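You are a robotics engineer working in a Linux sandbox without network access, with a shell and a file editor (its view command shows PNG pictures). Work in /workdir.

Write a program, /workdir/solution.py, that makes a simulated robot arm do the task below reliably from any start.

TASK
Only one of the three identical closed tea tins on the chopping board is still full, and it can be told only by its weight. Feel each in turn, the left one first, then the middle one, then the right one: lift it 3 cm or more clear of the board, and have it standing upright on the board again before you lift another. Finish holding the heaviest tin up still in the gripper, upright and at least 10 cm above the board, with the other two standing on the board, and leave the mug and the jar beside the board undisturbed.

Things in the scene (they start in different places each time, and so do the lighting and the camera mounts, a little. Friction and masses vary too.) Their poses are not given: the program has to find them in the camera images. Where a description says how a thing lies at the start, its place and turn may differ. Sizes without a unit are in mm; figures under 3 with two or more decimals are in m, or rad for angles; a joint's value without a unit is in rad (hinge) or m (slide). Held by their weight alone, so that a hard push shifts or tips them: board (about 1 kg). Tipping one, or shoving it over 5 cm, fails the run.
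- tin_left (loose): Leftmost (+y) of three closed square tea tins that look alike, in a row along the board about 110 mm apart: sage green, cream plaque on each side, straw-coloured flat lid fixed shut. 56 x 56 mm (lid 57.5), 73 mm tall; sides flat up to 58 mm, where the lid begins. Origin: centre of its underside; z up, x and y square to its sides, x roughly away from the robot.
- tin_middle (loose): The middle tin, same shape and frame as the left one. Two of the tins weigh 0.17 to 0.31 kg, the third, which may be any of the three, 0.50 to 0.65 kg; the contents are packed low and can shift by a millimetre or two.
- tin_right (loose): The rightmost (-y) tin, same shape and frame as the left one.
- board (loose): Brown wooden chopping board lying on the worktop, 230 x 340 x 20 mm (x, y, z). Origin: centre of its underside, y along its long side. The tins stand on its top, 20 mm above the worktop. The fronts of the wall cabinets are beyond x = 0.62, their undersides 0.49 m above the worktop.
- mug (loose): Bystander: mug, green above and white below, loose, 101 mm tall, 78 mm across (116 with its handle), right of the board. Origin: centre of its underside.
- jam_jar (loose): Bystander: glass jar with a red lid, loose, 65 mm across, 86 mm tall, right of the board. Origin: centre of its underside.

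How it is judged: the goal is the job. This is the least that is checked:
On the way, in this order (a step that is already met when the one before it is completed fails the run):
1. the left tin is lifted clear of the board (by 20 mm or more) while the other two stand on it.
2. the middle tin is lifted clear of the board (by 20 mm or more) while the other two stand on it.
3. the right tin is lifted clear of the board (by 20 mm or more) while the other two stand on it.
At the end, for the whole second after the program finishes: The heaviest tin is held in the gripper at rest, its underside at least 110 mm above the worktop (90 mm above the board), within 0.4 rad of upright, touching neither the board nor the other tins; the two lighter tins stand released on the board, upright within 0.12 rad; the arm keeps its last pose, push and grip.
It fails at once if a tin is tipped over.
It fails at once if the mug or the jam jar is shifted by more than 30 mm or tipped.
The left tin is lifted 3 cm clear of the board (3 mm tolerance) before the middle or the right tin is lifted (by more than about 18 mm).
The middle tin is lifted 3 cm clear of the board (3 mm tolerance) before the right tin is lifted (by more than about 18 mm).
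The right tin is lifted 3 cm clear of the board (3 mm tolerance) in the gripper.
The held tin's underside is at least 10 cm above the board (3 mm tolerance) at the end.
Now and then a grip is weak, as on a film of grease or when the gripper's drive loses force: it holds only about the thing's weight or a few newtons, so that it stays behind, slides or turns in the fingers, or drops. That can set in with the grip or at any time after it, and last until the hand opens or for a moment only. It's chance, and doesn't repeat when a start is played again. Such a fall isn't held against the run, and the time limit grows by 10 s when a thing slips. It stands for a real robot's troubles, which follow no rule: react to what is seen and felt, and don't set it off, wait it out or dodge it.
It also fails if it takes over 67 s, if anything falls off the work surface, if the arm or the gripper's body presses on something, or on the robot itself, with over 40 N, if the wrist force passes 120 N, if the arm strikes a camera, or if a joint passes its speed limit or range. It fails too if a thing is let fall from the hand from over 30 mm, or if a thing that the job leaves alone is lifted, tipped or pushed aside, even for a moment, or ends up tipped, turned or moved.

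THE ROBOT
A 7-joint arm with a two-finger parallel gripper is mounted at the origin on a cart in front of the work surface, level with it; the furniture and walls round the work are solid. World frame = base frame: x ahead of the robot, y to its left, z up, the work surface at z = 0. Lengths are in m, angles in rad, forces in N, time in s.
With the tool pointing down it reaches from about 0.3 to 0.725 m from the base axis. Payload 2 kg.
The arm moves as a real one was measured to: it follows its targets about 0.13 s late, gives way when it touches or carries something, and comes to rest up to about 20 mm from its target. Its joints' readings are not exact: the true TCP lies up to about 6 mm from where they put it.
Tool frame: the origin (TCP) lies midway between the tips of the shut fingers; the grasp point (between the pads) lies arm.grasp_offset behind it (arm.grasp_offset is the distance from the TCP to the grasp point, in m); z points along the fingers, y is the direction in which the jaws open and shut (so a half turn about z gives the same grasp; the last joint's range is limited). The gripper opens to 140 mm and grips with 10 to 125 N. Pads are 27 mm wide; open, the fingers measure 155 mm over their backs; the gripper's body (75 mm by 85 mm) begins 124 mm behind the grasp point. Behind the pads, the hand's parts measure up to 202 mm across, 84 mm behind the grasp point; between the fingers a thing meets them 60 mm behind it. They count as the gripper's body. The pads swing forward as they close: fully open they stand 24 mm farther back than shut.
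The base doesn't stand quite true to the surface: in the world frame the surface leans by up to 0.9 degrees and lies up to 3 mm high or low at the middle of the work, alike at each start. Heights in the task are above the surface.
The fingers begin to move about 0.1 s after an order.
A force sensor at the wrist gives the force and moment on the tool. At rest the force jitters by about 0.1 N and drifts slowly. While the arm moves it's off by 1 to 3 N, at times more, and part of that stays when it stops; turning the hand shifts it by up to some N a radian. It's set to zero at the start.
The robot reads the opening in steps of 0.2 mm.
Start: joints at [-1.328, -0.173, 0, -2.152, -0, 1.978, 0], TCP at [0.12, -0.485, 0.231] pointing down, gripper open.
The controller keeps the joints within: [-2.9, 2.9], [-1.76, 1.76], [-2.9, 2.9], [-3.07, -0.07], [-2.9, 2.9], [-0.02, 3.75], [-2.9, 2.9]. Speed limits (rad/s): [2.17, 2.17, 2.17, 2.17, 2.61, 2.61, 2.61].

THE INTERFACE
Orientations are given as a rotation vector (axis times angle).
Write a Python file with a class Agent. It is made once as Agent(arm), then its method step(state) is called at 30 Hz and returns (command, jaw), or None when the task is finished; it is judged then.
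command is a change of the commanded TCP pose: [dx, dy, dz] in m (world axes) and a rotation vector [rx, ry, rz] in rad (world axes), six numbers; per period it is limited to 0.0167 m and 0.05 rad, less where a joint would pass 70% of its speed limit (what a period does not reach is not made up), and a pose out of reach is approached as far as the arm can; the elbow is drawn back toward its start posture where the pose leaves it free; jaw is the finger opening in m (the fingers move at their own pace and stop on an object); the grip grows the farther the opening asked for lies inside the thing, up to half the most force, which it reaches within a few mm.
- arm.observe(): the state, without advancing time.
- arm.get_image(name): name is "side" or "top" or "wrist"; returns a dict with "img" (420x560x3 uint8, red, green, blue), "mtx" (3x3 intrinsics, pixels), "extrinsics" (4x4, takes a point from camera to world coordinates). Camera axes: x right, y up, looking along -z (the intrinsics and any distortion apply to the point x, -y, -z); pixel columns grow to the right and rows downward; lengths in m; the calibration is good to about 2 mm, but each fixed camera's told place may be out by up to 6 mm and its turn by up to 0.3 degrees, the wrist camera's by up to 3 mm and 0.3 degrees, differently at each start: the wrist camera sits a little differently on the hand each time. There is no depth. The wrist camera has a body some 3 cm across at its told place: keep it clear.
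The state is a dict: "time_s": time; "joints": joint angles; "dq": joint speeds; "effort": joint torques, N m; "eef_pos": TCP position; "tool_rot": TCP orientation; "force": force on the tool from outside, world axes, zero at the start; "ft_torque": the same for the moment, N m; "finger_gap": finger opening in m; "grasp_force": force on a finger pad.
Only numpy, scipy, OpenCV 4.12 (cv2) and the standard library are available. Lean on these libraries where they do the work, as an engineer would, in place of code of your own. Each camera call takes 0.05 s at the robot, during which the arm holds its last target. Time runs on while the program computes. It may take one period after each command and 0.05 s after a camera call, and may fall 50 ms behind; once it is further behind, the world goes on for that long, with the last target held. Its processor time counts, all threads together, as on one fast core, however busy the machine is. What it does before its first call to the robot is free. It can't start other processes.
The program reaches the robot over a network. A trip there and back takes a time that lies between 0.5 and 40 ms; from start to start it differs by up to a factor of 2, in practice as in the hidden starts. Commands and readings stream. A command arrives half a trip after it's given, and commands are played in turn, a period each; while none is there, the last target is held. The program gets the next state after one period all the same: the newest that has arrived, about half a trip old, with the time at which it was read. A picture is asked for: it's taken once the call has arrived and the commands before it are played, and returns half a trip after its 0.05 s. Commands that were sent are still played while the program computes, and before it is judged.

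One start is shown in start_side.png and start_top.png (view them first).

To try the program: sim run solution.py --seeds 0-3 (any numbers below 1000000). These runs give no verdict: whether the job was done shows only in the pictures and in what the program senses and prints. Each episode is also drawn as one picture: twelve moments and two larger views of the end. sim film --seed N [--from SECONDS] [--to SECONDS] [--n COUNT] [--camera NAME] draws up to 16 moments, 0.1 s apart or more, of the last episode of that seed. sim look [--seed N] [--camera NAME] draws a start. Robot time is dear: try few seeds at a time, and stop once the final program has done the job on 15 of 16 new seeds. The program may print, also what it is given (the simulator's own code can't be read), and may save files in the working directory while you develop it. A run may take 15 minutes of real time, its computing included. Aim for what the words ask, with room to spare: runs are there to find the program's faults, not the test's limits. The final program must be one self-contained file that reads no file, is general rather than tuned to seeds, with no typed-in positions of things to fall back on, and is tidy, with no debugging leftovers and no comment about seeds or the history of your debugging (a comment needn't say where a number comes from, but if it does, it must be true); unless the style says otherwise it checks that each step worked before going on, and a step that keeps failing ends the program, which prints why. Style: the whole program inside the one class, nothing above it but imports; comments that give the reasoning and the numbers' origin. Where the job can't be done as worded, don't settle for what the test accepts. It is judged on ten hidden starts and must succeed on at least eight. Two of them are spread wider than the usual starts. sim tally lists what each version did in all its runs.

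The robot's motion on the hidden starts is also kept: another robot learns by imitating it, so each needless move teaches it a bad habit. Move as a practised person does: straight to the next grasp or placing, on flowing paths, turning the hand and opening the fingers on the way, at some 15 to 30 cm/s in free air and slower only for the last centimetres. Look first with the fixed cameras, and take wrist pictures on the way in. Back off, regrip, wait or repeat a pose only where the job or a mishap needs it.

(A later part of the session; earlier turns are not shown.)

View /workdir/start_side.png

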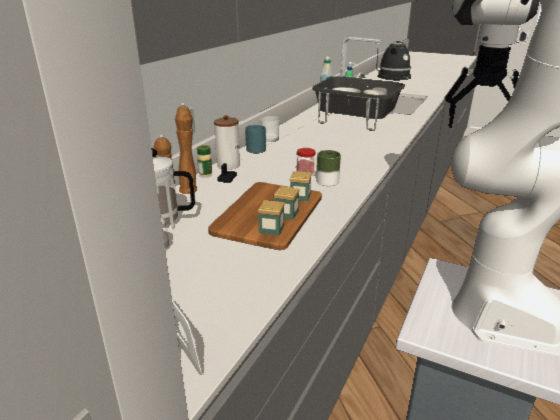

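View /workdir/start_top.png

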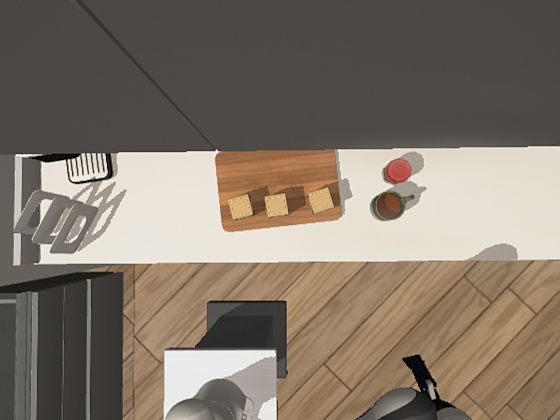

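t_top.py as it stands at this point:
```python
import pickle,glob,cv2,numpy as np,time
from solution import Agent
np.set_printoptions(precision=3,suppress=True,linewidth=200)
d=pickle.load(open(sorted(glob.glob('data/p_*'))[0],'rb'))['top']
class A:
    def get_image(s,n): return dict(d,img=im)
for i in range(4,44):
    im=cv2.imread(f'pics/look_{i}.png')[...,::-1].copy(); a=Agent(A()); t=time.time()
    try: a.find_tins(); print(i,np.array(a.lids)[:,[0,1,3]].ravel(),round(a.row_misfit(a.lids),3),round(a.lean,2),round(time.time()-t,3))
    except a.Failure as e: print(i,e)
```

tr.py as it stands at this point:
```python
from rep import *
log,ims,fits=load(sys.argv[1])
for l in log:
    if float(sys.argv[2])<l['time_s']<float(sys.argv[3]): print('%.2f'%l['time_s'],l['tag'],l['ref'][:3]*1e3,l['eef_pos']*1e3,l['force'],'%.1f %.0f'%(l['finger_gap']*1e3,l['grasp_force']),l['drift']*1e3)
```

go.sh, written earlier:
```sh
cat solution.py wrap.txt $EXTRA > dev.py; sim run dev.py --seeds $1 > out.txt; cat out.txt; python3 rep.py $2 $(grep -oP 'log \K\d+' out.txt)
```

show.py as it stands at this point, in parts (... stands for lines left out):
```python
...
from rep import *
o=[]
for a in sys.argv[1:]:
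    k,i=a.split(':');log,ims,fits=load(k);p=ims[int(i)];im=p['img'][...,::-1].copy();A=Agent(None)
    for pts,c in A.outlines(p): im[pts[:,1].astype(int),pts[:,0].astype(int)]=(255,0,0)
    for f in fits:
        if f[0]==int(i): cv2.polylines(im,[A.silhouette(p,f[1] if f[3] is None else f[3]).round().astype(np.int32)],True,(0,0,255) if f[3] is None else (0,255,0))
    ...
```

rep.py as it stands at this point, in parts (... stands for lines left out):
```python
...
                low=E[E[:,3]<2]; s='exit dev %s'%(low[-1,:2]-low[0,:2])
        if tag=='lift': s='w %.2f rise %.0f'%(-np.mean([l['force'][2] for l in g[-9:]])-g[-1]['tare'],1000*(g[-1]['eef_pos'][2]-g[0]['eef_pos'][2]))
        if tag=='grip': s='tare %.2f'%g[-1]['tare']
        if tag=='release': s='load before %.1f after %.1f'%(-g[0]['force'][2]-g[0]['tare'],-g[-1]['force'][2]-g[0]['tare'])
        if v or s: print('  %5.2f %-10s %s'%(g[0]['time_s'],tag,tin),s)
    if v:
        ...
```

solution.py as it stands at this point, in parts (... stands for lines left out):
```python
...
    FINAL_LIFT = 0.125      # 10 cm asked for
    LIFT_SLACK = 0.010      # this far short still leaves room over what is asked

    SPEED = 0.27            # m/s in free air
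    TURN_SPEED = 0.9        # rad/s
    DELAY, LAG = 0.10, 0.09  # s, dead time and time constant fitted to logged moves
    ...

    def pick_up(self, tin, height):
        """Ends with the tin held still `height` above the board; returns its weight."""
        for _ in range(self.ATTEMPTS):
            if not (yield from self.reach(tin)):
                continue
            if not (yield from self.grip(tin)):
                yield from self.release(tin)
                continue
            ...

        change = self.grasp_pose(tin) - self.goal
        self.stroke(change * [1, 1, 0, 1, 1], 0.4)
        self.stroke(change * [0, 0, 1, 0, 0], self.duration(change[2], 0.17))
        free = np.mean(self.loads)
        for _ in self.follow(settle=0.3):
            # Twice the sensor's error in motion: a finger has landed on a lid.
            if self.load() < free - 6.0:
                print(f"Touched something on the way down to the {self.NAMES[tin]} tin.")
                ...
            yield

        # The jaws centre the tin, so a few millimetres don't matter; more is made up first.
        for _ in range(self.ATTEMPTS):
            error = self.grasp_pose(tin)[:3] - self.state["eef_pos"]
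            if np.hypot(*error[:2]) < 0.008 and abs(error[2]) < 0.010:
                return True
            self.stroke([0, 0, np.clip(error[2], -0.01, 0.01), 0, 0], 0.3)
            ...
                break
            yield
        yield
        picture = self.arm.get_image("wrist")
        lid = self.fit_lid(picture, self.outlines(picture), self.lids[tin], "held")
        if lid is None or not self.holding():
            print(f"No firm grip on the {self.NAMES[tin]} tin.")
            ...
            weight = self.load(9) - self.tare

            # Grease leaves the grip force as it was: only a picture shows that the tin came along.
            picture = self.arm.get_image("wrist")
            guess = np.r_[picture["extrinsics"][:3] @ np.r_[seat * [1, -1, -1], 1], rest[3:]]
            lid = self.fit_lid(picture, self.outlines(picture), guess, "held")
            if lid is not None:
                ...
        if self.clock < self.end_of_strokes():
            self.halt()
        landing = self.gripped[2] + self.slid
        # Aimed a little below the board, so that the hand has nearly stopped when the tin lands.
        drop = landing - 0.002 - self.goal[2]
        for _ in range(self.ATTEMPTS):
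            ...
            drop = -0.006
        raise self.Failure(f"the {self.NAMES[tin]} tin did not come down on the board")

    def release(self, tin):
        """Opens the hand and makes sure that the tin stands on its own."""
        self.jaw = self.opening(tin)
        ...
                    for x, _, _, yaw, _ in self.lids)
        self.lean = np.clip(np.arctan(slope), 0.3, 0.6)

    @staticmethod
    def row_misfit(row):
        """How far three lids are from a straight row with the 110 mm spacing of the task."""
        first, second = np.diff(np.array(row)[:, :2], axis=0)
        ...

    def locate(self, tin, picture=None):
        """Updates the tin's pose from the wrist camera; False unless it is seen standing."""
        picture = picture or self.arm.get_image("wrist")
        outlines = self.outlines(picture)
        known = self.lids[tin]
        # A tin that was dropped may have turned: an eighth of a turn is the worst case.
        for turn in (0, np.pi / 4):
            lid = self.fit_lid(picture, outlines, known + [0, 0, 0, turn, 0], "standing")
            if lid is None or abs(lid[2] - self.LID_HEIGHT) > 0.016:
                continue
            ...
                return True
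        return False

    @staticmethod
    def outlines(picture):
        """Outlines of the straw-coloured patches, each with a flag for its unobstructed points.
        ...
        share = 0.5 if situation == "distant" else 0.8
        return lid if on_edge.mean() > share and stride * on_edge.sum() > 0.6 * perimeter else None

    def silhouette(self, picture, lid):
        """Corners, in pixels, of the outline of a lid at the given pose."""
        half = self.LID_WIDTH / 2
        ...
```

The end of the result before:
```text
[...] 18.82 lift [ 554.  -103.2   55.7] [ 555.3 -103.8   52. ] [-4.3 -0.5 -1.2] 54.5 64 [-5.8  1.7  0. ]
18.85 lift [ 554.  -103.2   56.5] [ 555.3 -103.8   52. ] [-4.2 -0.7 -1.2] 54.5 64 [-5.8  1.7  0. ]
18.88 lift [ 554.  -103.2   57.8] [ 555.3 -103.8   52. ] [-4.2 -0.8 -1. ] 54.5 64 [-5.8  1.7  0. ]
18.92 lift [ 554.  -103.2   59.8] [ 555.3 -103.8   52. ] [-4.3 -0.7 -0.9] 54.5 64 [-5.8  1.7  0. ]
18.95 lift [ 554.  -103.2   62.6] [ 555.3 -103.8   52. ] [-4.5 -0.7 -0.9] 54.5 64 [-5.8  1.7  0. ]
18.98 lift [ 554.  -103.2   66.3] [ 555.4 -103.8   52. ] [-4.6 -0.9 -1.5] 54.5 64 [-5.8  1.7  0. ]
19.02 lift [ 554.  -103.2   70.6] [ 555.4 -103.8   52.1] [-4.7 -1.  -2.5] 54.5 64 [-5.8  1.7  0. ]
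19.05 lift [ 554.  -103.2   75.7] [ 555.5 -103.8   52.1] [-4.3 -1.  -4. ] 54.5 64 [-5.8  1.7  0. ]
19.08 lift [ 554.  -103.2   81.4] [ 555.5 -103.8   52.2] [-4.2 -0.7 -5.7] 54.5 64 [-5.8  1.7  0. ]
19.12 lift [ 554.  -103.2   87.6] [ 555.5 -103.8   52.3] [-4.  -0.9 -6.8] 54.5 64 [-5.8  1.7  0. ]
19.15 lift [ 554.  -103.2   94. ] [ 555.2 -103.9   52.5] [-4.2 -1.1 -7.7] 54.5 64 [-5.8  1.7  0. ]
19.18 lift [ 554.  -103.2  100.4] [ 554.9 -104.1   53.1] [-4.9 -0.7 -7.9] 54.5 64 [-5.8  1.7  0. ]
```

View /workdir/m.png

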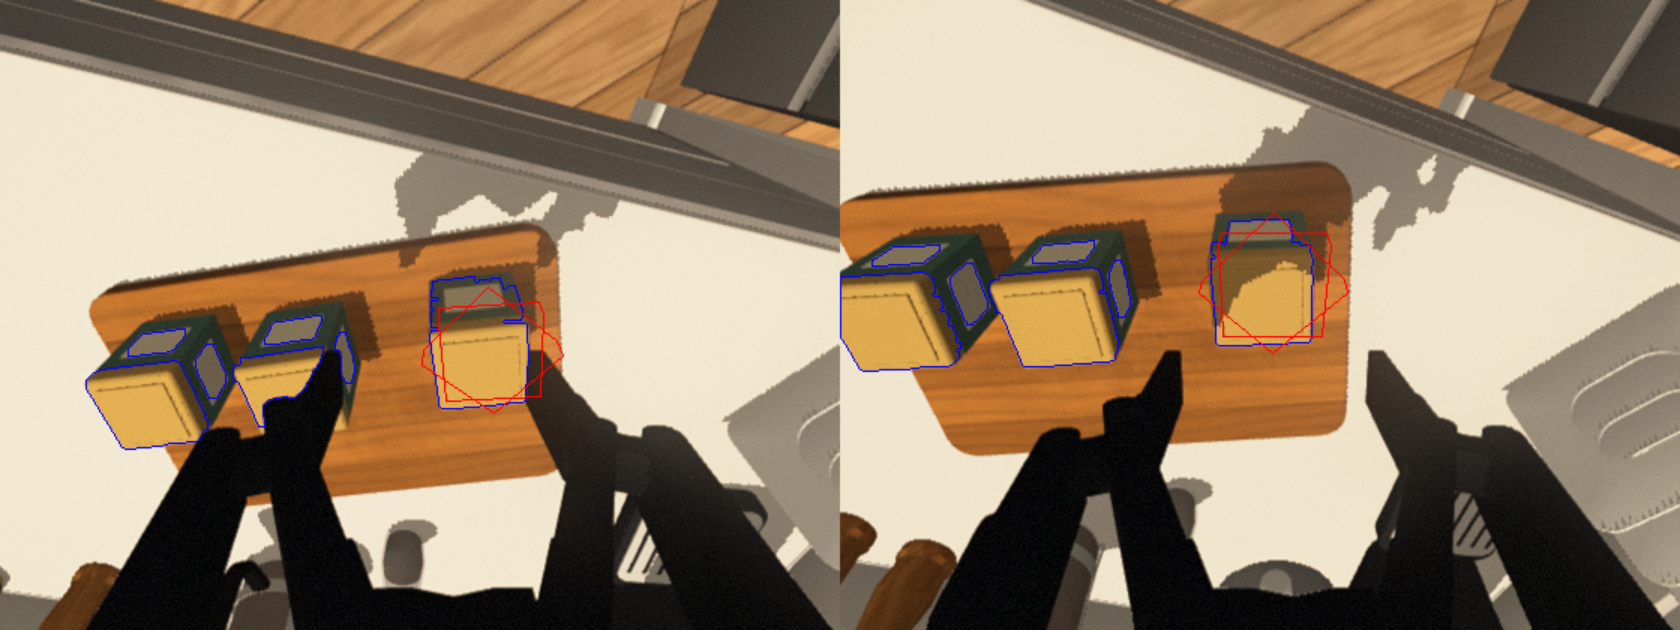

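```bash
cd /workdir; cat > c2.py <<'E'
import cv2
from rep import *
o=[]
for a in sys.argv[1:]:
    k,i=a.split(':');log,ims,fits=load(k);p=ims[int(i)];im=p['img']
    H,S,V=cv2.split(cv2.cvtColor(cv2.blur(im,(3,3)).astype(np.float32)/255,cv2.COLOR_RGB2HSV))
    c=lambda x:cv2.applyColorMap((np.clip(x,0,1)*255).astype(np.uint8),cv2.COLORMAP_TURBO)
    o.append(np.hstack([im[...,::-1],c((H-20)/50),c(S/.8)])[100:330])
    if a.endswith(':3'):
        for n,(x,y) in dict(lit=(290,205),shade=(262,175),front=(280,168),green=(280,162),plaque=(280,154),board=(250,250),boardsh=(290,125),top=(100,50),finger=(365,260)).items(): print(n,im[y,x],'%.0f %.2f %.2f'%(H[y,x],S[y,x],V[y,x]))
cv2.imwrite('m.png',np.vstack(o))
E
python3 c2.py 9937756296:1 9937756296:3 9962772052:1 9962772052:6
```

View /workdir/m.png

```text
lit [225 172  86] 38 0.64 0.87
shade [118  85  40] 34 0.65 0.47
front [104  76  37] 35 0.64 0.42
green [65 69 53] 64 0.27 0.24
plaque [131 114  86] 39 0.35 0.51
board [190 113  43] 28 0.77 0.75
boardsh [106  68  34] 26 0.63 0.41
top [239 228 204] 42 0.14 0.94
finger [56 46 39] 28 0.30 0.22
```

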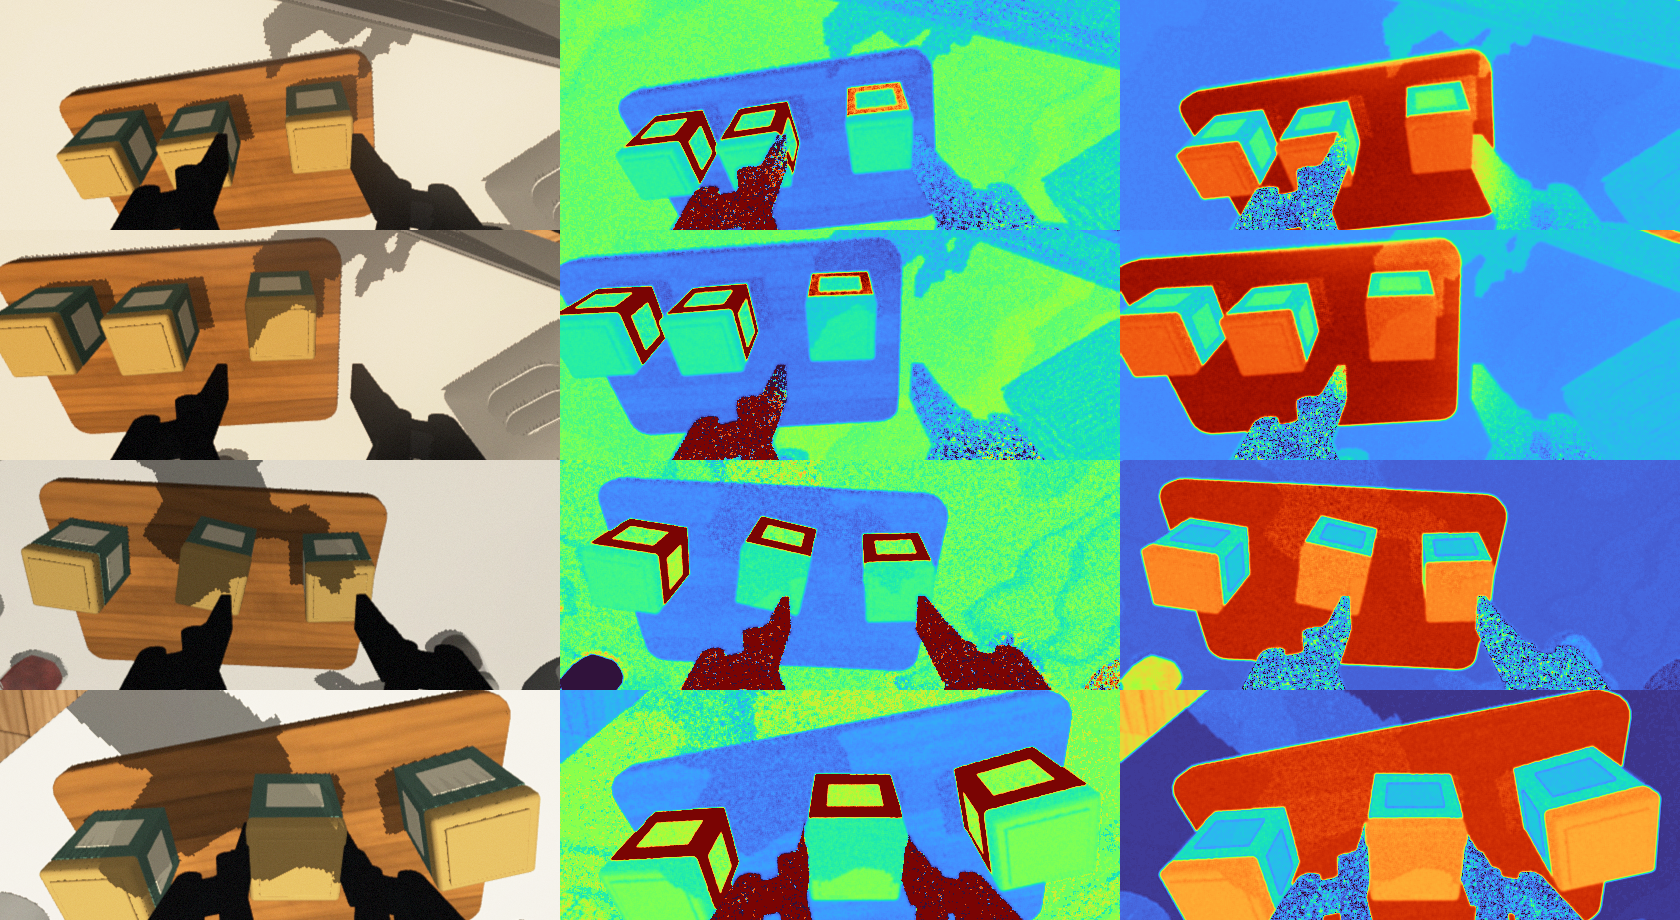

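```bash
cd /workdir; python3 - <<'E'
s=open('/workdir/solution.py').read()
def rep(a,b):
    global s
    assert s.count(a)==1,a
    s=s.replace(a,b)
a=s.index("    @staticmethod\n    def outlines"); b=s.index("    def silhouette")
s=s[:a]+'''    def see_lid(self, picture, guess, situation):
        """The pose of the lid nearest to `guess` in a wrist picture, or None."""
        for limits in self.WRIST_COLOURS:
            lid = self.fit_lid(picture, self.outlines(picture, *limits), guess, situation)
            if lid is not None:
                return lid
        return None

    def take_picture(self, camera):
        """A picture with its colours measured against the wood and the worktop that it shows.

        Hue and saturation hardly change in the arm's shadow, and this way little with the light.
        """
        picture = dict(self.arm.get_image(camera))
        smooth = cv2.blur(picture["img"], (3, 3)).astype(np.float32) / 255
        hue, saturation, value = cv2.split(cv2.cvtColor(smooth, cv2.COLOR_RGB2HSV))
        hue -= 5 * value  # in sample pictures, lit wood is a few degrees yellower than shaded wood
        h, s, v = hue[::4, ::4], saturation[::4, ::4], value[::4, ::4]
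        wood, worktop = (h > 10) & (h < 30) & (s > 0.48) & (v > 0.2), (s < 0.3) & (v > 0.5)
        if not wood.any():
            raise self.Failure(f"the board is not in the {camera} camera's view")
        pale = np.median(s[worktop]) if worktop.any() else 0.0
        picture["yellower"] = hue - np.median(h[wood])
        picture["richness"] = (saturation - pale) / (np.median(s[wood]) - pale)
        picture["black"] = value < 0.1
        return picture

    @staticmethod
    def outlines(picture, yellower, richness):
        """Outlines of the straw-coloured patches, each with a flag for its unobstructed points."""
        straw = ((picture["yellower"] > yellower) & (picture["yellower"] < 50)  # beyond is green
                 & (picture["richness"] > richness) & ~picture["black"])
        straw = cv2.morphologyEx(straw.astype(np.uint8), cv2.MORPH_OPEN, np.ones((5, 5), np.uint8))
        # Where a patch meets the black fingers or the picture's edge, it may be cut off.
        cut = cv2.dilate(picture["black"].astype(np.uint8), np.ones((7, 7), np.uint8),
                         borderType=cv2.BORDER_CONSTANT, borderValue=1)
        contours = cv2.findContours(straw, cv2.RETR_EXTERNAL, cv2.CHAIN_APPROX_NONE)[0]
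        return [(c[:, 0].astype(float), cut[c[:, 0, 1], c[:, 0, 0]] == 0)
                for c in contours if len(c) > 45]

    def fit_lid(self, picture, outlines, guess, situation):
        """Fits the lid's silhouette to the outline nearest to `guess`; None if it doesn't match."""
        expected = self.silhouette(picture, guess)
        centre, size = expected.mean(0), np.ptp(expected, axis=0).mean()
        outlines = [o for o in outlines if np.ptp(o[0], axis=0).mean() > 0.55 * size]
        if not outlines:
            return None
        points, clear = min(outlines, key=lambda o: np.linalg.norm(o[0].mean(0) - centre))
        before, after = self.on_plane(picture, np.array([centre, points.mean(0)]), guess[2])
        if situation == "standing":
            points = points[clear]
        if len(points) < 30:
            return None
        stride = 1 + len(points) // 100
        points = points[::stride]

        def distances(lid):
            corners = self.silhouette(picture, lid)
            edges = np.roll(corners, -1, axis=0) - corners
            normals = edges[:, ::-1] * [1, -1] / np.linalg.norm(edges, axis=1, keepdims=True)
            # A contour runs through the outermost pixels kept, about one inside the true edge.
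            return (points @ normals.T - (normals * corners).sum(1)).max(1) + 1.0

        # From afar the lid's size says nothing about its height; only a held tin can pitch.
        spread = {"distant": [1e-4, 1e-3], "standing": [5e-3, 1e-3], "held": [0.05, 0.3]}[situation]

        def residuals(lid):
            return np.r_[distances(lid), (lid[[2, 4]] - [guess[2], 0]) / spread]

        start = np.r_[guess[:2] + after - before, guess[2:4], 0]
        lid = least_squares(residuals, start, loss="soft_l1", x_scale=[1, 1, 1, 20, 20],
                            ftol=1e-3, max_nfev=15).x
        on_edge = np.abs(distances(lid)) < 2.0
        corners = self.silhouette(picture, lid)
        perimeter = np.abs(np.roll(corners, -1, axis=0) - corners).max(1).sum()
        # From afar the plaque on a tin's side can run into the lid's outline.
        share = 0.5 if situation == "distant" else 0.75
        return lid if on_edge.mean() > share and stride * on_edge.sum() > 0.6 * perimeter else None

'''+s[b:]
rep('''    SPEED = 0.27 ''','''    # Least (degrees of hue beyond the wood's, saturation from the worktop's 0 to the wood's 1)
    # of a lid, tried in turn. In sample pictures lids were 7 degrees or more beyond the wood;
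    # their saturation was about 0.8 from the wrist (plaques: 0.3) and down to 0.45 from the top.
    WRIST_COLOURS = ((4.5, 0.52), (4.5, 0.35), (7.0, 0.45), (3.0, 0.62))
    TOP_COLOURS = ((4.5, 0.28), (7.0, 0.2), (3.0, 0.4), (4.5, 0.15))

    SPEED = 0.27 ''')
rep('''        for _ in range(self.ATTEMPTS):
            picture = self.arm.get_image("top")
            lids = []
            for outline in self.outlines(picture):''','''        for limits in self.TOP_COLOURS:
            picture = self.take_picture("top")
            lids = []
            for outline in self.outlines(picture, *limits):''')
rep('''picture or self.arm.get_image("wrist")
        outlines = self.outlines(picture)
''','''picture or self.take_picture("wrist")
''')
s=s.replace('self.arm.get_image("wrist")','self.take_picture("wrist")')
rep('self.fit_lid(picture, outlines, known +','self.see_lid(picture, known +')
s=s.replace('self.fit_lid(picture, self.outlines(picture), ','self.see_lid(picture, ')
rep('''        self.stroke(change * [0, 0, 1, 0, 0], self.duration(change[2], 0.17))
        free = np.mean(self.loads)
        for _ in self.follow(settle=0.3):
''','''        # Most of the way briskly, the rest slowly, so that the arm stops without overshooting.
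        brisk = self.duration(0.85 * change[2], 0.18)
        self.stroke([0, 0, 0.85 * change[2], 0, 0], brisk)
        self.stroke([0, 0, 0.15 * change[2], 0, 0], 0.55, brisk - 0.3)
        free = np.mean(self.loads)
        for _ in self.follow(settle=0.2):
''')
a=s.index("        # Aimed a little below the board"); b=s.index("    def release")
s=s[:a]+'''        # Briskly to just above the board, then on at about 3 cm/s until the tin is down.
        drop = min(landing + 0.004 - self.state["eef_pos"][2], 0)
        brisk = self.duration(drop, 0.16)
        self.stroke([0, 0, drop, 0, 0], brisk)
        self.stroke([0, 0, -0.04, 0, 0], 1.7, brisk - 0.3)
        for _ in self.follow(settle=0.3):
            lost = self.state["finger_gap"] < self.SQUEEZE + 0.004
            pressing = self.load() < self.tare - 4.0
            if lost or pressing or self.state["eef_pos"][2] < landing + 0.001:
                break
            yield
        else:
            raise self.Failure(f"the {self.NAMES[tin]} tin did not come down on the board")
        self.halt()
        yield from self.release(tin)

'''+s[b:]
open('/workdir/solution.py','w').write(s)
t=open('/workdir/show.py').read()
t=t.replace("A=Agent(None)","A=Agent(type('X',(),dict(get_image=lambda s,n:p))());p=A.take_picture('wrist')").replace("A.outlines(p)","A.outlines(p,*A.WRIST_COLOURS[0])")
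open('/workdir/show.py','w').write(t)
t=open('/workdir/rep.py').read()
t=t.replace("s='load before %.1f after %.1f'%(-g[0]['force'][2]-g[0]['tare'],-g[-1]['force'][2]-g[0]['tare'])","j=[id(l) for l in log].index(id(g[0]));s='peak %.1f after %.1f v %.0f'%(max(l['force'][2] for l in log[j-3:j+5])+g[0]['tare'],-g[-1]['force'][2]-g[0]['tare'],30e3*(log[j-2]['eef_pos'][2]-log[j-1]['eef_pos'][2]))")
t=t.replace("    if v:\n","    print('   inhand',[round(1e3*np.linalg.norm((f[3]-f[1])[:3]),1).item() for f in fits if f[2]=='held' and f[3] is not None and f[1][2]>.11],'z',np.array([f[3][2]*1e3 for f in fits if f[2]=='standing' and f[3] is not None]).round().astype(int))\n    if v:\n")
open('/workdir/rep.py','w').write(t)
E
python3 t_top.py | grep -c "no row"; bash go.sh 1-4
```

```text
0
seed 1: ran (22.71 s)
  peaks (forces smoothed over 0.04 s; joint_speed as a share of its limit): {'wrist_N': 11.91, 'joint_speed': 0.32}
  printed:
    Weights [1.8 5.2 2.9] N: holding the middle tin.
    log 93880453
seed 2: ran (22.49 s)
  peaks (forces smoothed over 0.04 s; joint_speed as a share of its limit): {'wrist_N': 7.72, 'joint_speed': 0.58}
  printed:
    Weights [2.7 6.1 1.7] N: holding the middle tin.
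    log 95460217
seed 3: ran (24.63 s)
  peaks (forces smoothed over 0.04 s; joint_speed as a share of its limit): {'wrist_N': 21.25, 'joint_speed': 0.39}
  printed:
    The grip on the left tin gave way.
    Weights [5.3 1.8 2.3] N: holding the left tin.
    log 101061323
seed 4: ran (22.65 s)
  peaks (forces smoothed over 0.04 s; joint_speed as a share of its limit): {'wrist_N': 9.46, 'joint_speed': 0.44}
  printed:
    Weights [5.5 2.7 1.9] N: holding the left tin.
    log 96394332
seed 1 drawn, picture: /workdir/pics/film_10_1.png
seed 2 drawn, picture: /workdir/pics/film_10_2.png
seed 3 drawn, picture: /workdir/pics/film_10_3.png
seed 4 drawn, picture: /workdir/pics/film_10_4.png
4 run
== 93880453 T 21.4 fits failed [] maxcpu 0.016 maxdt 0.10
   2.83 reach      0 entry [-3.   0.4] maxlat 1.1 end [ -0.5   0.9 -22.7]
   4.06 grip       0 tare -0.73
   4.36 lift       0 w 1.82 rise 55
   6.61 release    0 peak 0.7 after 0.0 v 66
   6.84 cross_to   1 exit dev [ 7.1 -0.4]
   7.87 reach      1 entry [-3.1 -0.4] maxlat 1.8 end [ -0.4   1.8 -23. ]
   9.07 grip       1 tare -0.89
   9.33 lift       1 w 5.22 rise 48
  12.02 release    1 peak 5.1 after -0.2 v 0
  12.25 cross_to   2 exit dev [ 5.6 -3.4]
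  13.18 reach      2 entry [-4.5  1.2] maxlat 2.6 end [ -1.5   0.2 -23.3]
  14.38 grip       2 tare -0.78
  14.68 lift       2 w 2.90 rise 54
  16.90 release    2 peak 1.4 after 0.0 v 75
  17.13 cross_to   1 exit dev [ 7.8 -0.7]
  18.06 reach      1 entry [-4.9 -0.1] maxlat 1.1 end [ -4.2   1.  -22.8]
  19.25 grip       1 tare -0.78
  19.55 lift       1 w 5.28 rise 125
   inhand [0.2, 0.6, 1.2, 0.1] z [90 89 90 93 90 91 92 92 91]
== 95460217 T 21.1 fits failed [] maxcpu 0.016 maxdt 0.10
   2.76 reach      0 entry [-1.9 -1.9] maxlat 2.3 end [ -0.5   0.8 -22.5]
   3.99 grip       0 tare -0.27
   4.29 lift       0 w 2.68 rise 53
   6.56 release    0 peak 1.8 after 0.1 v 63
   6.79 cross_to   1 exit dev [8.  1.4]
   7.83 reach      1 entry [-2.7  1.4] maxlat 3.5 end [ -3.8  -0.5 -22.3]
   9.03 grip       1 tare -0.27
   9.32 lift       1 w 6.15 rise 46
  11.59 release    1 peak 10.0 after -0.8 v 49
  11.82 cross_to   2 exit dev [ 8.7 -5.5]
  12.82 reach      2 entry [-2.5  1.8] maxlat 3.0 end [ -2.    3.  -22.4]
  14.03 grip       2 tare -0.26
  14.32 lift       2 w 1.73 rise 54
  16.59 release    2 peak 5.4 after -0.0 v 65
  16.82 cross_to   1 exit dev [7.6 1.4]
  17.82 reach      1 entry [-3.6 -3. ] maxlat 5.1 end [ -3.5  -1.1 -22.3]
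  19.02 grip       1 tare 0.10
  19.32 lift       1 w 5.59 rise 122
   inhand [0.1, 0.1, 0.2, 0.5] z [89 85 89 88 85 88 88 89 89]
== 101061323 T 23.3 fits failed [] maxcpu 0.016 maxdt 0.10
   2.33 reach      0 entry [-1.4  0.5] maxlat 0.9 end [  0.3  -0.1 -22.6]
   3.56 grip       0 tare 0.49
   3.86 lift       0 w 5.35 rise 48
   6.11 release    0 peak 1.9 after -0.0 v 53
   6.34 cross_to   1 exit dev [10.1 -2.4]
   7.37 reach      1 entry [-2.7  1.5] maxlat 3.1 end [ -1.4   0.1 -23.5]
   8.56 grip       1 tare 0.69
   8.86 lift       1 w 1.80 rise 55
  11.09 release    1 peak 17.2 after 0.2 v 79
  11.32 cross_to   2 exit dev [ 8.6 -3.8]
  12.28 reach      2 entry [-4.   2.5] maxlat 3.3 end [ -1.2   0.7 -24.1]
  13.47 grip       2 tare 1.01
  13.78 lift       2 w 2.33 rise 54
  16.00 release    2 peak 9.9 after -0.5 v 74
  16.23 cross_to   0 exit dev [ 5.2 -2.6]
  17.63 reach      0 entry [-6.2 -1.5] maxlat 2.0 end [ -3.8   0.6 -22.5]
  18.82 grip       0 tare 0.39
  19.12 lift       0 w 3.41 rise 6
  20.02 release    0 peak 9.5 after 0.4 v 40
  20.25 reach      0 entry [ 1.2 -1.7] maxlat 2.1 end [ -0.4  -0.2 -19.8]
  21.18 grip       0 tare 0.48
  21.48 lift       0 w 5.13 rise 124
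   inhand [0.1, 0.3, 0.1, 1.1] z [90 90 90 91 90 92 91 93 89 90]
== 96394332 T 21.3 fits failed [] maxcpu 0.020 maxdt 0.10
   2.76 reach      0 entry [-3.5 -5.6] maxlat 5.6 end [  0.7   1.8 -22.7]
   4.03 grip       0 tare 0.04
   4.33 lift       0 w 5.49 rise 46
   6.52 release    0 peak 1.5 after -0.0 v 57
   6.75 cross_to   1 exit dev [ 8.6 -1. ]
   7.74 reach      1 entry [-3.8 -1.1] maxlat 3.8 end [ -5.    3.8 -22.8]
   8.93 grip       1 tare -0.30
   9.23 lift       1 w 2.67 rise 52
  11.45 release    1 peak 5.8 after 0.4 v 70
  11.68 cross_to   2 exit dev [ 8.1 -2.9]
  12.65 reach      2 entry [-2.1 -3.1] maxlat 3.1 end [ -4.    1.2 -22.4]
  13.85 grip       2 tare -0.14
  14.15 lift       2 w 1.89 rise 53
  16.41 release    2 peak 9.6 after -0.0 v 59
  16.64 cross_to   0 exit dev [ 6.5 -0.2]
  18.00 reach      0 entry [-4.3 -3.9] maxlat 4.3 end [ -0.5   0.5 -22.9]
  19.19 grip       0 tare -0.23
  19.49 lift       0 w 5.61 rise 124
   inhand [1.3, 0.9, 0.8, 1.0] z [84 87 88 87 85 88 88 88 87]
```

View /workdir/pics/film_10_3.png

```bash
cd /workdir; python3 tr.py 101061323 19.1 20.4; python3 tr.py 101061323 10.4 11.3;  python3 tr.py 93880453 11.2 12.2; python3 tr.py 96394332 2.5 4.1
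```

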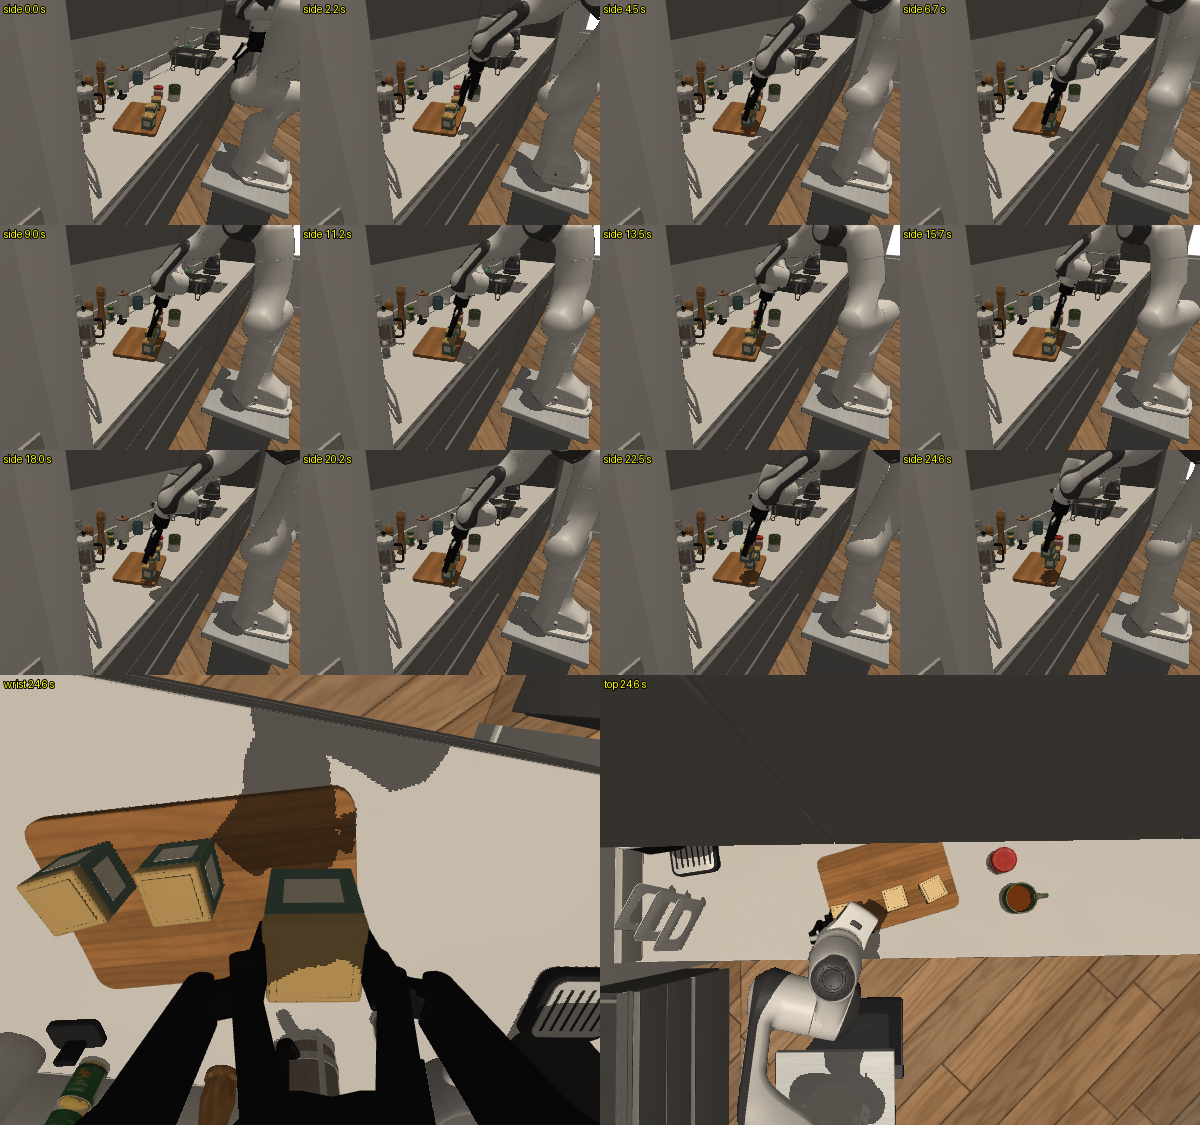

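```text
19.12 lift [512.7 -55.4  51.5] [513.6 -56.1  52.4] [-5.1  1.8  5.9] 54.5 65 [-5.7  0.3  0. ]
19.22 lift [512.7 -55.4  51.8] [513.7 -56.   52.4] [-2.2 -0.3  0. ] 54.5 64 [-5.7  0.3  0. ]
19.25 lift [512.7 -55.4  52.5] [513.7 -56.   52.4] [-2.  -0.2 -0.1] 54.5 64 [-5.7  0.3  0. ]
19.28 lift [512.7 -55.4  53.8] [513.7 -56.   52.4] [-1.5 -0.4 -0.3] 54.5 64 [-5.7  0.3  0. ]
19.32 lift [512.7 -55.4  55.9] [513.7 -56.   52.4] [-1.3 -0.4 -0.6] 54.5 64 [-5.7  0.3  0. ]
19.35 lift [512.7 -55.4  58.7] [513.7 -56.   52.4] [-1.4 -0.4 -1. ] 54.5 64 [-5.7  0.3  0. ]
19.38 lift [512.7 -55.4  62.3] [513.8 -56.1  52.4] [-1.3 -0.4 -2.6] 54.9 47 [-5.7  0.3  0. ]
19.42 lift [512.7 -55.4  66.7] [513.8 -56.1  52.4] [-1.1 -0.6 -3. ] 55.1 40 [-5.7  0.3  0. ]
19.45 lift [512.7 -55.4  71.7] [513.8 -56.1  52.5] [-1.7 -0.1 -3. ] 55.1 38 [-5.7  0.3  0. ]
19.48 lift [512.7 -55.4  77.4] [513.8 -56.1  52.6] [-1.4 -0.4 -4. ] 55.1 37 [-5.7  0.3  0. ]
19.52 lift [512.7 -55.4  83.6] [513.8 -56.1  52.7] [-1.7 -0.6 -4.1] 55.1 37 [-5.7  0.3  0. ]
19.55 lift [512.7 -55.4  89.9] [513.8 -56.1  53.1] [-1.  -0.1 -4.5] 55.1 37 [-5.7  0.3  0. ]
19.58 lift [512.7 -55.4  96.3] [513.9 -56.2  53.9] [-1.7 -0.  -4.4] 55.1 36 [-5.7  0.3  0. ]
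19.62 lift [512.7 -55.4 102.8] [514.2 -56.2  55.6] [-1.7 -0.4 -4.7] 55.1 35 [-5.7  0.3  0. ]
19.65 lift [512.7 -55.4 109.2] [514.8 -56.1  58.2] [-1.2  0.5 -3.8] 55.1 32 [-5.7  0.3  0. ]
19.68 put_back [512.7 -55.4  61.7] [515.6 -56.1  61.7] [-1.2  1.1 -3.7] 55.1 29 [-5.7  0.3  0. ]
19.72 put_back [512.7 -55.4  61.5] [516.6 -56.   66.2] [  0.5  -0.8 -13.8] 53.5 71 [-5.7  0.3  0. ]
19.75 put_back [512.7 -55.4  61.2] [516.8 -55.7  70.4] [-0.7 -0.7 -3.1] 53.5 70 [-5.7  0.3  0. ]
19.78 put_back [512.7 -55.4  60.5] [517.7 -55.8  74. ] [ 0.2 -2.3 -1.1] 53.5 70 [-5.7  0.3  0. ]
19.82 put_back [512.7 -55.4  59.6] [518.6 -56.1  75.8] [ 0.1 -1.5  0.1] 53.5 70 [-5.7  0.3  0. ]
19.85 put_back [512.7 -55.4  58.6] [518.9 -56.5  75.5] [ 0.4 -0.6 -2.6] 53.5 70 [-5.7  0.3  0. ]
19.88 put_back [512.7 -55.4  57.4] [518.1 -56.6  73.5] [-0.9  0.3 -3.2] 53.5 70 [-5.7  0.3  0. ]
19.92 put_back [512.7 -55.4  56.3] [516.7 -56.5  70.3] [-3.  -1.  -3.6] 53.5 70 [-5.7  0.3  0. ]
19.95 put_back [512.7 -55.4  55.3] [514.9 -56.3  66.4] [-3.4 -0.6 -5.1] 53.5 70 [-5.7  0.3  0. ]
19.98 put_back [512.7 -55.4  54.4] [515.8 -56.6  65.1] [-1.4 -0.4  1.5] 53.5 70 [-5.7  0.3  0. ]
20.02 release [512.7 -55.4  65. ] [517.1 -56.6  65. ] [-5.   0.6  9.1] 53.5 71 [-5.7  0.3  0. ]
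20.05 release [512.7 -55.4  65. ] [517.8 -56.5  65. ] [-4.1  0.3  7.7] 53.5 71 [-5.7  0.3  0. ]
20.08 release [512.7 -55.4  65. ] [517.9 -56.4  65.1] [-3.7 -0.1  5.5] 53.5 71 [-5.7  0.3  0. ]
20.12 release [512.7 -55.4  65. ] [518.  -56.5  65.1] [-3.8  0.8  5.6] 53.5 71 [-5.7  0.3  0. ]
20.15 release [512.7 -55.4  65. ] [517.8 -56.5  65. ] [-2.5 -0.3 -1.3] 57.6 0 [-5.7  0.3  0. ]
20.18 release [512.7 -55.4  65. ] [517.7 -56.5  64.8] [-1.5 -0.3 -0.9] 65.5 0 [-5.7  0.3  0. ]
20.22 release [512.7 -55.4  65. ] [517.6 -56.7  64.7] [-2.1  0.1 -0.8] 73.9 0 [-5.7  0.3  0. ]
20.25 reach [512.8 -55.4  64.9] [517.6 -56.8  64.7] [-1.8 -0.4 -0.1] 82.1 0 [-5.7  0.3  0. ]
20.34 reach [512.9 -55.4  64.7] [517.6 -57.1  64.7] [-2.  -0.1 -0.6] 85.5 0 [-5.2  0.1  0. ]
20.38 reach [513.1 -55.4  64. ] [517.6 -57.2  64.7] [-1.9 -0.1 -0.4] 85.5 0 [-4.6 -0.   0. ]
10.43 put_back [ 563.6 -166.   108.8] [ 573.2 -165.6  106.7] [-1.6 -0.3 -2.4] 54.7 64 [-5.   0.5  0. ]
10.46 put_back [ 563.6 -166.   105.9] [ 573.1 -165.6  106.7] [-1.7 -0.3 -2.2] 54.7 64 [-5.   0.5  0. ]
10.49 put_back [ 563.6 -166.   102.2] [ 573.  -165.5  106.5] [-1.9 -0.3 -1.9] 54.7 64 [-5.   0.5  0. ]
10.53 put_back [ 563.6 -166.    98. ] [ 572.7 -165.4  106.2] [-1.5 -0.2 -1.9] 54.7 64 [-5.   0.5  0. ]
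10.56 put_back [ 563.6 -166.    93.2] [ 572.1 -165.2  105.6] [-1.2  0.3 -1.6] 54.7 64 [-5.   0.5  0. ]
10.59 put_back [ 563.6 -166.    88.2] [ 571.2 -164.8  104.5] [-1.5 -0.5 -1.8] 54.7 64 [-5.   0.5  0. ]
10.62 put_back [ 563.6 -166.    83.1] [ 570.  -164.4  103. ] [-1.7 -0.9 -3. ] 54.7 64 [-5.   0.5  0. ]
10.66 put_back [ 563.6 -166.    78.4] [ 568.9 -164.1  100.8] [-2.1 -0.  -2.4] 54.7 64 [-5.   0.5  0. ]
10.69 put_back [ 563.6 -166.    74. ] [ 567.9 -164.1   98.1] [-1.8 -0.1 -1.4] 54.7 64 [-5.   0.5  0. ]
10.72 put_back [ 563.6 -166.    70.2] [ 566.9 -164.2   94.8] [-0.4  0.  -2.8] 54.7 64 [-5.   0.5  0. ]
10.76 put_back [ 563.6 -166.    67.1] [ 566.1 -164.4   90.9] [-1.4  0.3 -3.2] 54.7 64 [-5.   0.5  0. ]
10.79 put_back [ 563.6 -166.    64.5] [ 565.3 -164.7   86.6] [-2.8  0.4 -2.6] 54.7 64 [-5.   0.5  0. ]
10.82 put_back [ 563.6 -166.    62.6] [ 564.5 -164.9   81.9] [-2.7  1.4 -2. ] 54.7 64 [-5.   0.5  0. ]
10.86 put_back [ 563.6 -166.    61.2] [ 563.9 -165.    77.2] [-1.   1.  -2.7] 54.7 64 [-5.   0.5  0. ]
10.89 put_back [ 563.6 -166.    60.2] [ 563.4 -165.    72.4] [-2.  -0.2 -4.1] 54.7 64 [-5.   0.5  0. ]
10.93 put_back [ 563.6 -166.    59.3] [ 563.  -165.    67.9] [-2.1 -0.1 -2.4] 54.7 64 [-5.   0.5  0. ]
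10.96 put_back [ 563.6 -166.    58.4] [ 562.8 -164.9   63.8] [-2.2  0.2 -3.2] 54.7 64 [-5.   0.5  0. ]
10.99 put_back [ 563.6 -166.    57.5] [ 562.6 -165.    60.2] [-0.6 -0.5 -3.2] 54.7 64 [-5.   0.5  0. ]
11.03 put_back [ 563.6 -166.    56.4] [ 562.4 -165.    57. ] [-1.9 -0.2 -2.8] 54.7 64 [-5.   0.5  0. ]
11.06 put_back [ 563.6 -166.    55.4] [ 562.3 -165.1   54.4] [-2.   0.5 -2.5] 54.7 64 [-5.   0.5  0. ]
11.09 release [ 563.6 -166.    52.3] [ 562.2 -165.2   52.3] [-1.7 -0.3 -4. ] 54.7 64 [-5.   0.5  0. ]
11.12 release [ 563.6 -166.    52.3] [ 562.2 -165.3   50.6] [-11.5   4.1  16.5] 54.7 66 [-5.   0.5  0. ]
11.16 release [ 563.6 -166.    52.3] [ 563.3 -165.7   50.9] [-1.3 -0.3 -2.2] 54.7 64 [-5.   0.5  0. ]
11.19 release [ 563.6 -166.    52.3] [ 563.8 -165.8   50.9] [-1.2  0.1 -2.2] 54.7 64 [-5.   0.5  0. ]
11.22 release [ 563.6 -166.    52.3] [ 563.9 -165.7   50.7] [-1.8  0.1 -0.5] 58.7 0 [-5.   0.5  0. ]
11.26 release [ 563.6 -166.    52.3] [ 564.1 -165.8   50.6] [-1.7 -0.2 -0.8] 66.7 0 [-5.   0.5  0. ]
11.29 release [ 563.6 -166.    52.3] [ 564.3 -165.9   50.7] [-2.1 -0.2 -0.9] 74.9 0 [-5.   0.5  0. ]
11.22 put_back [550.2   3.3  70.9] [547.2   5.9  82.2] [-0.5  5.9 -3.5] 54.2 69 [-5.3 -2.9  0. ]
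11.25 put_back [550.2   3.3  69.7] [546.5   5.6  78.2] [ 0.4  5.5 -3.5] 54.2 69 [-5.3 -2.9  0. ]
11.28 put_back [550.2   3.3  68.7] [545.9   5.4  74. ] [-0.5  6.2 -4.2] 54.2 69 [-5.3 -2.9  0. ]
11.32 put_back [550.2   3.3  67.9] [545.4   5.3  70.1] [-0.8  7.9 -4.4] 54.2 69 [-5.3 -2.9  0. ]
11.35 put_back [550.2   3.3  66.9] [544.9   5.2  66.3] [-0.   6.9 -4.9] 54.2 69 [-5.3 -2.9  0. ]
11.38 put_back [550.2   3.3  65.9] [544.7   5.1  63. ] [-0.5  5.2 -4.6] 54.2 69 [-5.3 -2.9  0. ]
11.42 put_back [550.2   3.3  64.9] [544.5   5.1  60.1] [ 0.5  5.6 -6.2] 54.2 69 [-5.3 -2.9  0. ]
11.45 put_back [550.2   3.3  63.9] [544.4   5.   57.6] [-0.1  4.5 -5.6] 54.2 69 [-5.3 -2.9  0. ]
11.48 put_back [550.2   3.3  62.9] [545.7   4.9  57.1] [ 1.3  4.5 -3.3] 54.2 69 [-5.3 -2.9  0. ]
11.52 put_back [550.2   3.3  61.8] [546.7   5.   57.2] [ 0.6  4.6 -3.8] 54.2 69 [-5.3 -2.9  0. ]
11.55 put_back [550.2   3.3  60.8] [547.1   5.2  57. ] [-1.5  4.8  0.4] 54.2 69 [-5.3 -2.9  0. ]
11.58 put_back [550.2   3.3  59.8] [547.5   5.3  57.1] [-0.7  5.2 -2. ] 54.2 69 [-5.3 -2.9  0. ]
11.62 put_back [550.2   3.3  58.8] [547.7   5.4  57. ] [-1.5  5.  -1.1] 54.2 69 [-5.3 -2.9  0. ]
11.65 put_back [550.2   3.3  57.7] [547.9   5.5  57. ] [-1.2  4.7 -0.8] 54.2 69 [-5.3 -2.9  0. ]
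11.68 put_back [550.2   3.3  56.7] [548.2   5.5  57. ] [-1.6  4.6 -0.5] 54.2 69 [-5.3 -2.9  0. ]
11.72 put_back [550.2   3.3  55.7] [548.5   5.6  56.9] [-1.4  4.4  0.3] 54.2 69 [-5.3 -2.9  0. ]
11.75 put_back [550.2   3.3  54.7] [548.9   5.6  56.9] [-1.5  4.9  0.7] 54.2 69 [-5.3 -2.9  0. ]
11.78 put_back [550.2   3.3  53.6] [549.2   5.7  56.9] [-1.4  5.3  0.9] 54.2 69 [-5.3 -2.9  0. ]
11.82 put_back [550.2   3.3  52.6] [549.6   5.7  56.8] [-1.8  5.3  1.8] 54.2 69 [-5.3 -2.9  0. ]
11.85 put_back [550.2   3.3  51.6] [550.1   5.8  56.8] [-2.5  4.8  2.9] 54.2 69 [-5.3 -2.9  0. ]
11.88 put_back [550.2   3.3  50.5] [550.5   5.8  56.8] [-2.6  5.2  3.4] 54.2 69 [-5.3 -2.9  0. ]
11.92 put_back [550.2   3.3  49.5] [551.    5.9  56.7] [-2.2  5.2  3.8] 54.2 69 [-5.3 -2.9  0. ]
11.95 put_back [550.2   3.3  48.5] [551.4   6.   56.7] [-2.1  4.7  4.6] 54.2 70 [-5.3 -2.9  0. ]
11.98 put_back [550.2   3.3  47.5] [551.9   6.   56.7] [-2.2  4.3  4.8] 54.2 70 [-5.3 -2.9  0. ]
12.02 release [550.2   3.3  56.7] [552.3   6.1  56.7] [-1.7  4.5  5.2] 54.2 70 [-5.3 -2.9  0. ]
12.05 release [550.2   3.3  56.7] [552.7   6.2  56.7] [-2.2  4.8  6. ] 54.2 70 [-5.3 -2.9  0. ]
12.08 release [550.2   3.3  56.7] [552.9   6.2  56.8] [-1.7  4.6  3.5] 54.2 70 [-5.3 -2.9  0. ]
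12.12 release [550.2   3.3  56.7] [552.9   6.1  56.8] [-1.8  5.4  3.9] 54.2 70 [-5.3 -2.9  0. ]
12.15 release [550.2   3.3  56.7] [552.8   6.1  56.6] [-1.   5.1  0.4] 58.1 0 [-5.3 -2.9  0. ]
12.18 release [550.2   3.3  56.7] [552.7   6.1  56.4] [-0.6  5.1  0.9] 66.2 0 [-5.3 -2.9  0. ]
2.52 cross_to [546.9 -17.1 136.8] [502.3 -55.7 146.7] [ 0.8 -1.2  0.9] 85.5 0 [-0.6 -1.3  0. ]
2.56 cross_to [553.1 -10.4 135.5] [508.4 -49.4 145.4] [ 1.2 -1.9 -0.2] 85.5 0 [-0.7 -1.3  0. ]
2.59 cross_to [559.1  -3.7 134.2] [514.5 -43.  144.2] [ 0.5 -1.7 -0.2] 85.5 0 [-0.7 -1.3  0. ]
2.62 cross_to [564.9   2.6 132.9] [520.6 -36.7 142.9] [ 1.4 -1.   2. ] 85.5 0 [-0.7 -1.3  0. ]
2.66 cross_to [570.1   8.3 131.7] [526.6 -30.3 141.7] [ 1.8 -0.9  1.8] 85.5 0 [-0.8 -1.3  0. ]
2.69 cross_to [574.6  13.3 130.7] [532.7 -23.9 140.4] [ 2.1 -0.7  0.9] 85.5 0 [-0.8 -1.3  0. ]
2.73 cross_to [578.5  17.5 129.9] [538.7 -17.4 139.1] [1.5 0.4 0.4] 85.5 0 [-0.8 -1.3  0. ]
2.76 reach [581.6  20.9 129.2] [544.5 -11.1 137.8] [ 1.  -0.4  1.9] 85.5 0 [-0.9 -1.4  0. ]
2.86 reach [584.3  23.4 128.3] [559.5   6.8 133.4] [ 2.9  0.  -1.2] 85.5 0 [-0.9 -1.4  0. ]
2.89 reach [586.7  25.1 127.1] [563.   11.4 131.8] [2.2 1.6 1.2] 85.5 0 [-1.1 -1.4  0. ]
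2.92 reach [589.1  26.1 125.4] [566.2  15.1 130.4] [2.5 1.4 1.7] 85.5 0 [-1.3 -1.5  0. ]
2.96 reach [591.4  26.4 123. ] [569.1  18.  129.2] [ 1.7  2.  -0. ] 85.5 0 [-1.6 -1.5  0. ]
2.99 reach [593.6  26.4 119.9] [571.9  20.3 128.1] [ 2.4  0.8 -0.1] 85.5 0 [-1.8 -1.5  0. ]
3.02 reach [595.8  26.2 115.9] [574.5  22.1 127.1] [ 1.4 -0.4 -0.2] 85.5 0 [-2.1 -1.5  0. ]
3.06 reach [597.6  26.1 111.2] [577.1  23.4 126.1] [ 2.3 -0.6 -0.5] 85.5 0 [-2.3 -1.5  0. ]
3.09 reach [599.   26.  105.7] [579.5  24.1 125. ] [ 1.5 -0.5 -0.6] 85.5 0 [-2.5 -1.5  0. ]
3.12 reach [599.8  25.9  99.8] [582.   24.4 123.6] [1.8 0.9 1.8] 85.5 0 [-2.8 -1.6  0. ]
3.16 reach [600.2  25.9  93.5] [584.3  24.3 121.7] [ 2.1 -0.5  2.2] 85.5 0 [-3.  -1.6  0. ]
3.19 reach [600.2  25.9  87.3] [586.6  23.9 119.3] [ 3.7 -0.5  1.7] 85.5 0 [-3.3 -1.6  0. ]
3.23 reach [600.2  25.9  81.3] [588.7  23.4 116.1] [3.5 0.1 1.2] 85.5 0 [-3.6 -1.7  0. ]
3.26 reach [600.2  25.9  75.7] [590.5  22.9 112.2] [ 2.9 -1.   0.9] 85.5 0 [-3.9 -1.9  0. ]
3.29 reach [600.2  25.9  70.8] [591.9  22.5 107.5] [ 3.3 -0.4  2. ] 85.5 0 [-4.3 -2.1  0. ]
3.33 reach [600.2  25.9  66.4] [593.1  22.1 102.1] [ 3.8 -1.5  2.4] 85.5 0 [-4.7 -2.4  0. ]
3.36 reach [600.2  25.9  62.6] [593.9  21.9  96.2] [ 3.2 -0.7  2.3] 85.5 0 [-5.1 -2.7  0. ]
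3.39 reach [600.2  25.9  59.4] [594.4  21.9  90. ] [ 4.  -0.6  1.2] 85.5 0 [-5.5 -3.   0. ]
3.42 reach [600.2  25.9  56.8] [594.6  22.1  83.6] [ 5.  -1.9 -0.7] 85.5 0 [-5.9 -3.3  0. ]
3.46 reach [600.2  25.9  54.6] [594.8  22.4  77.4] [ 3.6 -2.2 -1.1] 85.5 0 [-6.3 -3.6  0. ]
3.49 reach [600.2  25.9  52.8] [594.8  23.   71.4] [ 1.7  0.1 -0.6] 85.5 0 [-6.6 -3.8  0. ]
3.52 reach [600.2  25.9  51.2] [594.9  23.7  65.8] [ 0.6 -0.7 -0.3] 85.5 0 [-7.  -3.9  0. ]
3.56 reach [600.2  25.9  49.8] [595.   24.4  60.8] [ 2.5 -0.9 -0.1] 85.5 0 [-7.4 -3.9  0. ]
3.59 reach [600.2  25.9  48.5] [595.1  25.2  56.5] [ 2.7  0.3 -0.1] 85.5 0 [-7.8 -3.9  0. ]
3.62 reach [600.2  25.9  47.5] [595.4  26.   52.8] [ 1.5  0.3 -0.8] 85.5 0 [-8.1 -3.9  0. ]
3.66 reach [600.2  25.9  46.8] [595.8  26.6  49.8] [ 1.5  0.  -2.1] 85.5 0 [-8.4 -3.8  0. ]
3.69 reach [600.2  25.9  46.3] [596.3  27.2  47.4] [ 1.4 -0.9 -0.8] 85.5 0 [-8.7 -3.6  0. ]
3.73 reach [600.2  25.9  46.1] [596.9  27.7  45.6] [ 2.5 -1.   0.8] 85.5 0 [-8.9 -3.4  0. ]
3.76 reach [600.2  25.9  46. ] [597.5  28.1  44.2] [ 1.7 -0.3 -0.1] 85.5 0 [-9.1 -3.2  0. ]
3.79 reach [600.2  25.9  46. ] [598.   28.3  43.3] [ 2.1 -0.  -0.1] 85.5 0 [-9.2 -3.   0. ]
3.83 reach [600.2  25.9  46. ] [598.6  28.4  42.8] [ 1.8 -0.8  0.1] 85.5 0 [-9.3 -2.8  0. ]
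3.86 reach [600.2  25.9  46. ] [599.2  28.3  42.6] [ 1.7 -0.6  0.2] 85.5 0 [-9.3 -2.6  0. ]
3.89 reach [600.2  25.9  46. ] [599.8  28.2  42.6] [ 1.5 -0.5 -0.3] 85.5 0 [-9.3 -2.4  0. ]
3.92 reach [600.2  25.9  46. ] [600.3  27.9  42.8] [ 1.6 -0.5 -0.1] 85.5 0 [-9.2 -2.3  0. ]
3.96 reach [600.2  25.9  46. ] [600.8  27.6  43. ] [ 1.4 -0.9 -0.2] 85.5 0 [-9.1 -2.1  0. ]
3.99 reach [600.2  25.9  46. ] [601.3  27.3  43.2] [ 1.8 -1.1  0. ] 85.5 0 [-9.  -2.1  0. ]
4.03 grip [600.2  25.9  46. ] [601.7  27.   43.3] [ 1.8 -0.8 -0.2] 85.5 0 [-8.8 -2.   0. ]
4.06 grip [600.2  25.9  46. ] [602.1  26.7  43.4] [ 1.6 -0.5 -0.1] 85.5 0 [-8.8 -2.   0. ]
4.09 grip [600.2  25.9  46. ] [602.4  26.4  43.4] [ 1.9 -0.6 -0.1] 85.5 0 [-8.8 -2.   0. ]
```

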